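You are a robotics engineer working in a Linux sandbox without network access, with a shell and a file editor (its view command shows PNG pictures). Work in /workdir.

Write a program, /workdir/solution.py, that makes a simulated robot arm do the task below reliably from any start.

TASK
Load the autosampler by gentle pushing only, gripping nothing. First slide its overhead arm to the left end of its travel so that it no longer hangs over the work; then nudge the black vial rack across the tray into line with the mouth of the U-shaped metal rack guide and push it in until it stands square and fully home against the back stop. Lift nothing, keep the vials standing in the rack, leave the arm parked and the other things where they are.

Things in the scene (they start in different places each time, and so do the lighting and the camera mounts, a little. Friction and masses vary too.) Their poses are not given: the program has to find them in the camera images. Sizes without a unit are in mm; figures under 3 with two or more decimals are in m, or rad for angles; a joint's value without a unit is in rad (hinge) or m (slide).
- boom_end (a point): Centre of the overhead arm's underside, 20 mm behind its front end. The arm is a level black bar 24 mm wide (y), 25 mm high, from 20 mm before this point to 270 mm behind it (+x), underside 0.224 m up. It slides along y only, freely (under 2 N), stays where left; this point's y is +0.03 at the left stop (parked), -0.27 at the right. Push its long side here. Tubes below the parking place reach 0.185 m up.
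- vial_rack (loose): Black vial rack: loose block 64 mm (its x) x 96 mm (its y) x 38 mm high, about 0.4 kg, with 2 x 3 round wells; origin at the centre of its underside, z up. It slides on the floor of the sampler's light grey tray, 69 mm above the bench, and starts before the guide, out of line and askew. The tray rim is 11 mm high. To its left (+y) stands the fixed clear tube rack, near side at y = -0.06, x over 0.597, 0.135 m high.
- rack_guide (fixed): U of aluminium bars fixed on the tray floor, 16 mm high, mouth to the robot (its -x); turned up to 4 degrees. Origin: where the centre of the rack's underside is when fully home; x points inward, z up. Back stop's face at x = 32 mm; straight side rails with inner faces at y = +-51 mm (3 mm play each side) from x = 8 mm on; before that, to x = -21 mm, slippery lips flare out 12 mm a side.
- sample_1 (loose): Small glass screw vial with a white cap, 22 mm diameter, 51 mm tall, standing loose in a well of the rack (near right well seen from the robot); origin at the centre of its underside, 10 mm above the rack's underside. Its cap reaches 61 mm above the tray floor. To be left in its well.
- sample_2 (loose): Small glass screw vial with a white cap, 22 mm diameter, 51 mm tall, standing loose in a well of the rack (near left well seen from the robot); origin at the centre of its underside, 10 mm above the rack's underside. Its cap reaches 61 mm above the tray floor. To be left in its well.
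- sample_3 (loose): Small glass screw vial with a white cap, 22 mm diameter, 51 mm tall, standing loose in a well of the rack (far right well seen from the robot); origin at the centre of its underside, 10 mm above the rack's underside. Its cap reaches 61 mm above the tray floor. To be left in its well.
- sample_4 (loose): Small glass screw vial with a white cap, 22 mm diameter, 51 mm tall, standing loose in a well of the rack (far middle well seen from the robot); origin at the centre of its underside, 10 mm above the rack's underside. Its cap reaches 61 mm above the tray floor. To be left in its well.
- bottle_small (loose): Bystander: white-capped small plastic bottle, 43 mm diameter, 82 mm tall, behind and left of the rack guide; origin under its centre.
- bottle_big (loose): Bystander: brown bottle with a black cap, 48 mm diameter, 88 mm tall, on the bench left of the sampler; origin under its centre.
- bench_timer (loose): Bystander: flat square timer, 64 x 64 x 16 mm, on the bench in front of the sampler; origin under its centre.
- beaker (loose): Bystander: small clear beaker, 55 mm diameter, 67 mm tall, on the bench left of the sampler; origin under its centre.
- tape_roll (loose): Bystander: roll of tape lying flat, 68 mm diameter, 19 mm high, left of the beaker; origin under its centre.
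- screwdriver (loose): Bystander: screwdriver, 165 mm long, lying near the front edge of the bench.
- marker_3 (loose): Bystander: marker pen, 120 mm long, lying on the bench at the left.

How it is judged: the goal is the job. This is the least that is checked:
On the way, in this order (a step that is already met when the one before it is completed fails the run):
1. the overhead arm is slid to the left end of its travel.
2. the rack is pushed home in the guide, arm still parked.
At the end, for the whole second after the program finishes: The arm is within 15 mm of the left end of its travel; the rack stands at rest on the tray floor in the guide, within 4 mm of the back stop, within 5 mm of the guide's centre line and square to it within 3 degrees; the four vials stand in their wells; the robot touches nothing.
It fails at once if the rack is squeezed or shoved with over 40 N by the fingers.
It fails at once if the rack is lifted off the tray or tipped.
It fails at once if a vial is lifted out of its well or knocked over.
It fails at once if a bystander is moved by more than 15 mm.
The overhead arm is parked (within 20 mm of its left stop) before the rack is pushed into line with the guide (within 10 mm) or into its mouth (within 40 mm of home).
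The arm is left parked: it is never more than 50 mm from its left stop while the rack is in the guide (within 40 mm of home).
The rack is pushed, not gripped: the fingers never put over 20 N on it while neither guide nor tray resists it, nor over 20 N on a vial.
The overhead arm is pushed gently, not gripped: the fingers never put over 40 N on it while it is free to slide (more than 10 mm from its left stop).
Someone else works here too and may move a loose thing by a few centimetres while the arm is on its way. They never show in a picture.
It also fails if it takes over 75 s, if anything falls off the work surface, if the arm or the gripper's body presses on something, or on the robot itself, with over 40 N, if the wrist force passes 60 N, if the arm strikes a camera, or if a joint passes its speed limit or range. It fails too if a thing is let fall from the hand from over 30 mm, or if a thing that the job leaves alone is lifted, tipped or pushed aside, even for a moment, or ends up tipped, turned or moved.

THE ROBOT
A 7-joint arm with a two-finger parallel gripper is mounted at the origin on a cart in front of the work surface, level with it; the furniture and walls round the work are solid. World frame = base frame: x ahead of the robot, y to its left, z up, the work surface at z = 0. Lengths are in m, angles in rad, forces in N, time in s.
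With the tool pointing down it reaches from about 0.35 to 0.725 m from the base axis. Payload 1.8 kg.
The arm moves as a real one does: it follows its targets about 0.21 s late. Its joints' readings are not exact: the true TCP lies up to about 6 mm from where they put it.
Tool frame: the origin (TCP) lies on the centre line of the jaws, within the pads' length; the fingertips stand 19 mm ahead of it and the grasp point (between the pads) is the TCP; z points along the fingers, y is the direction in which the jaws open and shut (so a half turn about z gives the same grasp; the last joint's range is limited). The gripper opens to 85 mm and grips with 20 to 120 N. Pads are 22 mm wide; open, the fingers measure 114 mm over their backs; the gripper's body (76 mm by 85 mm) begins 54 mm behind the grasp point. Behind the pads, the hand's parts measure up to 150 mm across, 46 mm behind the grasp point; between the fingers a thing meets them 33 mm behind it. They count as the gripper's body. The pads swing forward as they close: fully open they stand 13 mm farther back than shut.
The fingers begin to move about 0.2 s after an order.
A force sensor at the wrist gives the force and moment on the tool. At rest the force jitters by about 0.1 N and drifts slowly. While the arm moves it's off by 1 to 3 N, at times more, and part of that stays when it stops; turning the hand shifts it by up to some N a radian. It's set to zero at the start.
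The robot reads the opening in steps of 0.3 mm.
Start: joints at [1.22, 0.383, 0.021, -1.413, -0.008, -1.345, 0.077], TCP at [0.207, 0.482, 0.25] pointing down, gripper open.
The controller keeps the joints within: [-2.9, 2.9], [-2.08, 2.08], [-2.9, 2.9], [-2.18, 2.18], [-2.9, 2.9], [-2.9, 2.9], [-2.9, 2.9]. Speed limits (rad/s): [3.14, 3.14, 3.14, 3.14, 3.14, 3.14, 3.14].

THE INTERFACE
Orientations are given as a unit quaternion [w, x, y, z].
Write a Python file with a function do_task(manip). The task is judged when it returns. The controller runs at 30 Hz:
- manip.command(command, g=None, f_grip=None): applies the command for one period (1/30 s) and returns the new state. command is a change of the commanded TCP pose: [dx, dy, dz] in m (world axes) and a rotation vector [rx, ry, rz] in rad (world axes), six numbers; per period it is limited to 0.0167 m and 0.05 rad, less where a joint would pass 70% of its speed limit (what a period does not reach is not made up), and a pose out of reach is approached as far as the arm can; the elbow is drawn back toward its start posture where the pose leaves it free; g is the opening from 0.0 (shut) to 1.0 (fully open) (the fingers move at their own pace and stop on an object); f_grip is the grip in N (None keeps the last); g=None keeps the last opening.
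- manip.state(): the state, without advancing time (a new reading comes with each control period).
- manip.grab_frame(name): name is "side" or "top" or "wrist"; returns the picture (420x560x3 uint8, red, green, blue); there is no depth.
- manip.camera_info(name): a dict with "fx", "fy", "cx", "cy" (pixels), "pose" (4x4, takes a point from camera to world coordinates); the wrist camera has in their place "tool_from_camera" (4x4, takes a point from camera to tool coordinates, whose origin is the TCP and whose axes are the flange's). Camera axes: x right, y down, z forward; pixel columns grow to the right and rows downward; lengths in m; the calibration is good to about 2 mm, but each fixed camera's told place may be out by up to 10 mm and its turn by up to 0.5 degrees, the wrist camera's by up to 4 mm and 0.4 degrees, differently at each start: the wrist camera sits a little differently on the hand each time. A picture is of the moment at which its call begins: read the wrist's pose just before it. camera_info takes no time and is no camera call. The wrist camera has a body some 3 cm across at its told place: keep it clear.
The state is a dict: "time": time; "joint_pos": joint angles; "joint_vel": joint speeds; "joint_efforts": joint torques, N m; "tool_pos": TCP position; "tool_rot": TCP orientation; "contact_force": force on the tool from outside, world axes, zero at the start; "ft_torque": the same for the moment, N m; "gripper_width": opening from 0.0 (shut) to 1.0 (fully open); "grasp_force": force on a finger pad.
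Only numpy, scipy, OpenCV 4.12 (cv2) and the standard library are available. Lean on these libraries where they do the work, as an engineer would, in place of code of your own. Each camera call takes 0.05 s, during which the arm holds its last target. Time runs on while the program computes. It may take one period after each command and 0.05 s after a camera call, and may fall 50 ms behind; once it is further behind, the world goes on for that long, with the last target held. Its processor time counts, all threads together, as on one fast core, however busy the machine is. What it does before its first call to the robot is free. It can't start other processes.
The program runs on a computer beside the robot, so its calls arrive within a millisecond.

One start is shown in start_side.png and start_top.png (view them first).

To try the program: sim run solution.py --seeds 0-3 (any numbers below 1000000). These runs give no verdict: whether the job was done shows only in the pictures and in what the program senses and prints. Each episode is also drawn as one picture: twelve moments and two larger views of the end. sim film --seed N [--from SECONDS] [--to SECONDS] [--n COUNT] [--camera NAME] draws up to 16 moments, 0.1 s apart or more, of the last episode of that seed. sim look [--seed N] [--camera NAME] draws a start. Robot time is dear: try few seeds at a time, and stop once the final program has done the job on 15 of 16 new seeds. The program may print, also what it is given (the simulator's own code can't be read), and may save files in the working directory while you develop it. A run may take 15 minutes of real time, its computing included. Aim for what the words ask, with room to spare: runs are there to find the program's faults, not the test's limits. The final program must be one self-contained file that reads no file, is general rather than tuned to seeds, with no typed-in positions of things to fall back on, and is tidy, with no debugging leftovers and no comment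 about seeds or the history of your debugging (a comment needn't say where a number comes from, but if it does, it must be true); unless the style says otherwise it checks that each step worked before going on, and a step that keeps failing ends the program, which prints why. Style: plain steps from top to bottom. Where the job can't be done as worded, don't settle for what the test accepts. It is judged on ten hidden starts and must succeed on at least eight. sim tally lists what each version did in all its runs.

View /workdir/start_side.png

View /workdir/start_top.png

```bash
cd /workdir; ls -la; sim --help; sim run --help; sim look --help; sim film --help; nproc; python3 -c "import cv2,scipy;print(cv2.__version__,scipy.__version__)"
```

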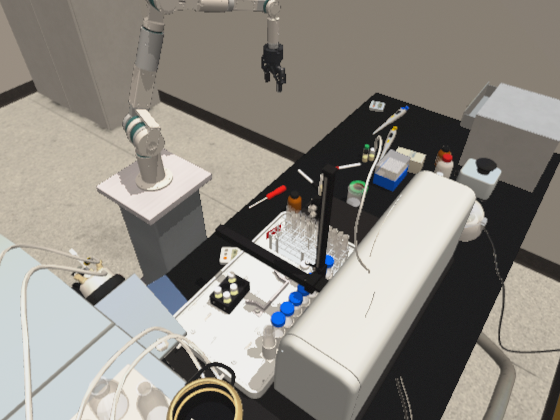

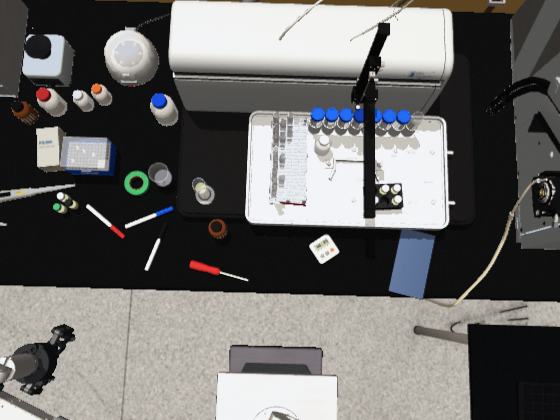

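```text
total 636
drwxr-xr-x  3 agent agent   4096 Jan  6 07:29 .
drwxr-xr-x 23 root  root    4096 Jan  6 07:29 ..
drwxr-xr-x  2 agent agent   4096 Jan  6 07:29 pics
-rw-r--r--  1 agent agent 311980 Jan  1  1970 start_side.png
-rw-r--r--  1 agent agent 321099 Jan  1  1970 start_top.png
usage: sim [-h] {run,look,film,tally} ...

positional arguments:
  {run,look,film,tally}

options:
  -h, --help            show this help message and exit
usage: sim run [-h] [--seeds SEEDS] [--film] program

positional arguments:
  program

options:
  -h, --help     show this help message and exit
  --seeds SEEDS
  --film
usage: sim look [-h] [--seed SEED] [--camera CAMERA]

options:
  -h, --help       show this help message and exit
  --seed SEED
  --camera CAMERA
usage: sim film [-h] [--seed SEED] [--from START] [--to STOP] [--n N]
                [--camera CAMERA]

options:
  -h, --help       show this help message and exit
  --seed SEED
  --from START
  --to STOP
  --n N
  --camera CAMERA
4
4.12.0 1.16.1
```

```bash
cd /workdir; mkdir -p d; cat > probe.py <<'E'
import numpy as np, cv2, pickle, time
def do_task(m):
    s=m.state(); print(s)
    out={'s':s}
    for c in ['side','top','wrist']:
        out[c]=m.grab_frame(c); out[c+'_i']=m.camera_info(c); print(c,out[c+'_i'])
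    pickle.dump(out,open('d/p_%d.pkl'%(time.time()*1000),'wb'))
E
sim run probe.py --seeds 0-3; ls d pics
```

```text
seed 0: ran (1.45 s)
  peaks (forces smoothed over 0.04 s; joint_speed as a share of its limit): {'wrist_N': 0.15, 'joint_speed': 0.0}
  printed:
    {'time': 0.0, 'joint_pos': array([ 1.21978533,  0.38901134,  0.02575839, -1.41391934,  0.00419395,
           -1.34349233,  0.07487326]), 'joint_vel': array([-0.00169743, -0.00088911, -0.00136583, -0.00084321,  0.00938311,
            0.0043048 ,  0.00043259]), 'joint_efforts': array([ -0.18038149, -17.4294401 ,  -0.84727408,  10.912691  ,
            -0.38147072,  -0.10677847,   0.03975119]), 'tool_pos': array([0.20232996, 0.4848586 , 0.24652862]), 'tool_rot': array([-0.0040308 ,  0.83419133,  0.55142659, -0.00610655]), 'contact_force': array([0., 0., 0.]), 'ft_torque': array([-0.00162221, -0.0010493 , -0.00244006]), 'grasp_force': 0.0, 'gripper_width': 1.0008196721311475}
    side {'fx': 442.39126215079926, 'fy': 442.39126215079926, 'cx': 278.71265063112105, 'cy': 209.09067377353762, 'pose': array([[ 0.81996128,  0.39053439, -0.41850494,  1.1172789 ],
           [ 0.57218656, -0.58002617,  0.57980357, -0.73572727],
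           [-0.01631059, -0.71487938, -0.69905754,  1.06343468],
           [ 0.        ,  0.        ,  0.        ,  1.        ]])}
    top {'fx': 528.9427223354417, 'fy': 528.9427223354417, 'cx': 276.62999070926367, 'cy': 205.1582999756926, 'pose': array([[-2.52221591e-04, -9.83746118e-01,  1.79564784e-01,
             3.61790615e-01],
           [-9.99997978e-01, -1.10137734e-04, -2.00801427e-03,
             4.89691833e-02],
           [ 1.99515310e-03, -1.79564928e-01, -9.83744101e-01,
             1.44260962e+00],
           [ 0.00000000e+00,  0.00000000e+00,  0.00000000e+00,
             1.00000000e+00]])}
    wrist {'fx': 347.9203079904264, 'fy': 347.9203079904264, 'cx': 284.3648785444085, 'cy': 201.32042468383563, 'tool_from_camera': array([[-7.93808138e-06, -9.54160755e-01, -2.99294592e-01,
             7.56909423e-02],
           [ 9.99999807e-01,  1.78436607e-04, -5.95384256e-04,
             9.35976883e-03],
           [ 6.21497404e-04, -2.99294539e-01,  9.54160570e-01,
            -1.23683793e-01],
           [ 0.00000000e+00,  0.00000000e+00,  0.00000000e+00,
             1.00000000e+00]])}
seed 1: ran (1.45 s)
  peaks (forces smoothed over 0.04 s; joint_speed as a share of its limit): {'wrist_N': 0.15, 'joint_speed': 0.0}
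  printed:
    {'time': 0.0, 'joint_pos': array([ 1.21981799,  0.38904127,  0.02571284, -1.41395185,  0.00420317,
           -1.34340595,  0.0748087 ]), 'joint_vel': array([-1.36898979e-03, -5.49976647e-05,  2.91926111e-03,  1.09979734e-03,
            9.66503815e-03,  2.59995994e-03,  1.07605825e-03]), 'joint_efforts': array([ -0.17458924, -17.38634025,  -0.8265544 ,  10.96399657,
            -0.34307791,  -0.09022511,   0.03907636]), 'tool_pos': array([0.20233503, 0.48486839, 0.24650237]), 'tool_rot': array([-0.00403521,  0.83417698,  0.5514484 , -0.00609476]), 'contact_force': array([0., 0., 0.]), 'ft_torque': array([ 0.00240787, -0.0055091 ,  0.00162992]), 'grasp_force': 0.0, 'gripper_width': 1.0008196721311475}
    side {'fx': 442.39126215079926, 'fy': 442.39126215079926, 'cx': 278.71265063112105, 'cy': 209.09067377353762, 'pose': array([[ 0.80521412,  0.41933815, -0.41926811,  1.1349728 ],
           [ 0.59289531, -0.58157443,  0.5569976 , -0.73115147],
           [-0.01026527, -0.69708443, -0.71691556,  1.08711795],
           [ 0.        ,  0.        ,  0.        ,  1.        ]])}
    top {'fx': 528.9427223354417, 'fy': 528.9427223354417, 'cx': 276.62999070926367, 'cy': 205.1582999756926, 'pose': array([[-1.89429363e-02, -9.87618610e-01,  1.55726192e-01,
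             3.56619740e-01],
           [-9.99819986e-01,  1.85438807e-02, -4.01502524e-03,
             3.97885261e-02],
           [ 1.07754571e-03, -1.55774216e-01, -9.87792100e-01,
             1.43494989e+00],
           [ 0.00000000e+00,  0.00000000e+00,  0.00000000e+00,
             1.00000000e+00]])}
    wrist {'fx': 347.9203079904264, 'fy': 347.9203079904264, 'cx': 284.3648785444085, 'cy': 201.32042468383563, 'tool_from_camera': array([[-7.93808138e-06, -9.54160755e-01, -2.99294592e-01,
             7.56910281e-02],
           [ 9.99999807e-01,  1.78436607e-04, -5.95384256e-04,
             9.35997485e-03],
           [ 6.21497404e-04, -2.99294539e-01,  9.54160570e-01,
            -1.23685821e-01],
           [ 0.00000000e+00,  0.00000000e+00,  0.00000000e+00,
             1.00000000e+00]])}
seed 2: ran (1.45 s)
  peaks (forces smoothed over 0.04 s; joint_speed as a share of its limit): {'wrist_N': 0.15, 'joint_speed': 0.0}
  printed:
    {'time': 0.0, 'joint_pos': array([ 1.21986195,  0.38904239,  0.02573385, -1.41392239,  0.00416764,
           -1.34337975,  0.07483047]), 'joint_vel': array([ 0.00194866,  0.00084113,  0.00184026, -0.00248062,  0.00938778,
            0.00145395,  0.00038178]), 'joint_efforts': array([-1.81159029e-01, -1.74259010e+01, -8.90970555e-01,  1.09122209e+01,
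           -3.69663050e-01, -1.03853347e-01, -6.86813067e-03]), 'tool_pos': array([0.20232067, 0.48489694, 0.24651278]), 'tool_rot': array([-0.00404121,  0.83416347,  0.55146911, -0.00606513]), 'contact_force': array([0., 0., 0.]), 'ft_torque': array([ 0.00060641,  0.0031637 , -0.00172307]), 'grasp_force': 0.0, 'gripper_width': 1.0008196721311475}
    side {'fx': 442.39126215079926, 'fy': 442.39126215079926, 'cx': 278.71265063112105, 'cy': 209.09067377353762, 'pose': array([[ 0.82550041,  0.39004045, -0.40794303,  1.14115847],
           [ 0.56436535, -0.57862379,  0.58880069, -0.73373992],
           [-0.00638946, -0.71628413, -0.6977795 ,  1.0829125 ],
           [ 0.        ,  0.        ,  0.        ,  1.        ]])}
    top {'fx': 528.9427223354417, 'fy': 528.9427223354417, 'cx': 276.62999070926367, 'cy': 205.1582999756926, 'pose': array([[-0.02964998, -0.98376679,  0.17698524,  0.34639823],
           [-0.99951946,  0.0307818 ,  0.00365218,  0.03035104],
           [-0.00904082, -0.1767919 , -0.98420673,  1.46828786],
           [ 0.        ,  0.        ,  0.        ,  1.        ]])}
    wrist {'fx': 347.9203079904264, 'fy': 347.9203079904264, 'cx': 284.3648785444085, 'cy': 201.32042468383563, 'tool_from_camera': array([[-7.93808138e-06, -9.54160755e-01, -2.99294592e-01,
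             7.56885556e-02],
           [ 9.99999807e-01,  1.78436607e-04, -5.95384256e-04,
             9.36333998e-03],
           [ 6.21497404e-04, -2.99294539e-01,  9.54160570e-01,
            -1.23689770e-01],
           [ 0.00000000e+00,  0.00000000e+00,  0.00000000e+00,
             1.00000000e+00]])}
seed 3: ran (1.45 s)
  peaks (forces smoothed over 0.04 s; joint_speed as a share of its limit): {'wrist_N': 0.15, 'joint_speed': 0.0}
  printed:
    {'time': 0.0, 'joint_pos': array([ 1.21983027,  0.38903651,  0.02570123, -1.4139261 ,  0.00424713,
           -1.34342316,  0.07484077]), 'joint_vel': array([ 7.76284386e-04,  1.28440336e-03,  5.10371397e-05, -1.95767947e-03,
            8.29963472e-03, -4.71467260e-04,  8.88889959e-05]), 'joint_efforts': array([ -0.13740143, -17.4074959 ,  -0.86846859,  10.87285982,
            -0.37078357,  -0.0788371 ,   0.04807148]), 'tool_pos': array([0.20232354, 0.484876  , 0.24651288]), 'tool_rot': array([-0.00405428,  0.83418804,  0.55143145, -0.00610135]), 'contact_force': array([0., 0., 0.]), 'ft_torque': array([-0.00160254, -0.00222783, -0.00340673]), 'grasp_force': 0.0, 'gripper_width': 1.0008196721311475}
    side {'fx': 442.39126215079926, 'fy': 442.39126215079926, 'cx': 278.71265063112105, 'cy': 209.09067377353762, 'pose': array([[ 0.82035588,  0.4168633 , -0.39146036,  1.11680358],
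           [ 0.57161888, -0.57816897,  0.58221345, -0.73441057],
           [ 0.01637319, -0.70138836, -0.71259125,  1.08030757],
           [ 0.        ,  0.        ,  0.        ,  1.        ]])}
    top {'fx': 528.9427223354417, 'fy': 528.9427223354417, 'cx': 276.62999070926367, 'cy': 205.1582999756926, 'pose': array([[-1.21917270e-02, -9.86603499e-01,  1.62680355e-01,
             3.61183103e-01],
           [-9.99922399e-01,  1.24458877e-02,  5.43245642e-04,
             3.01739342e-02],
           [-2.56066949e-03, -1.62661108e-01, -9.86678675e-01,
             1.46236093e+00],
           [ 0.00000000e+00,  0.00000000e+00,  0.00000000e+00,
             1.00000000e+00]])}
    wrist {'fx': 347.9203079904264, 'fy': 347.9203079904264, 'cx': 284.3648785444085, 'cy': 201.32042468383563, 'tool_from_camera': array([[-7.93808138e-06, -9.54160755e-01, -2.99294592e-01,
             7.56899870e-02],
           [ 9.99999807e-01,  1.78436607e-04, -5.95384256e-04,
             9.36099268e-03],
           [ 6.21497404e-04, -2.99294539e-01,  9.54160570e-01,
            -1.23684893e-01],
           [ 0.00000000e+00,  0.00000000e+00,  0.00000000e+00,
             1.00000000e+00]])}
4 run
d:
p_1799220735513.pkl
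p_1799220735542.pkl
p_1799220735782.pkl
p_1799220735912.pkl

pics:
```

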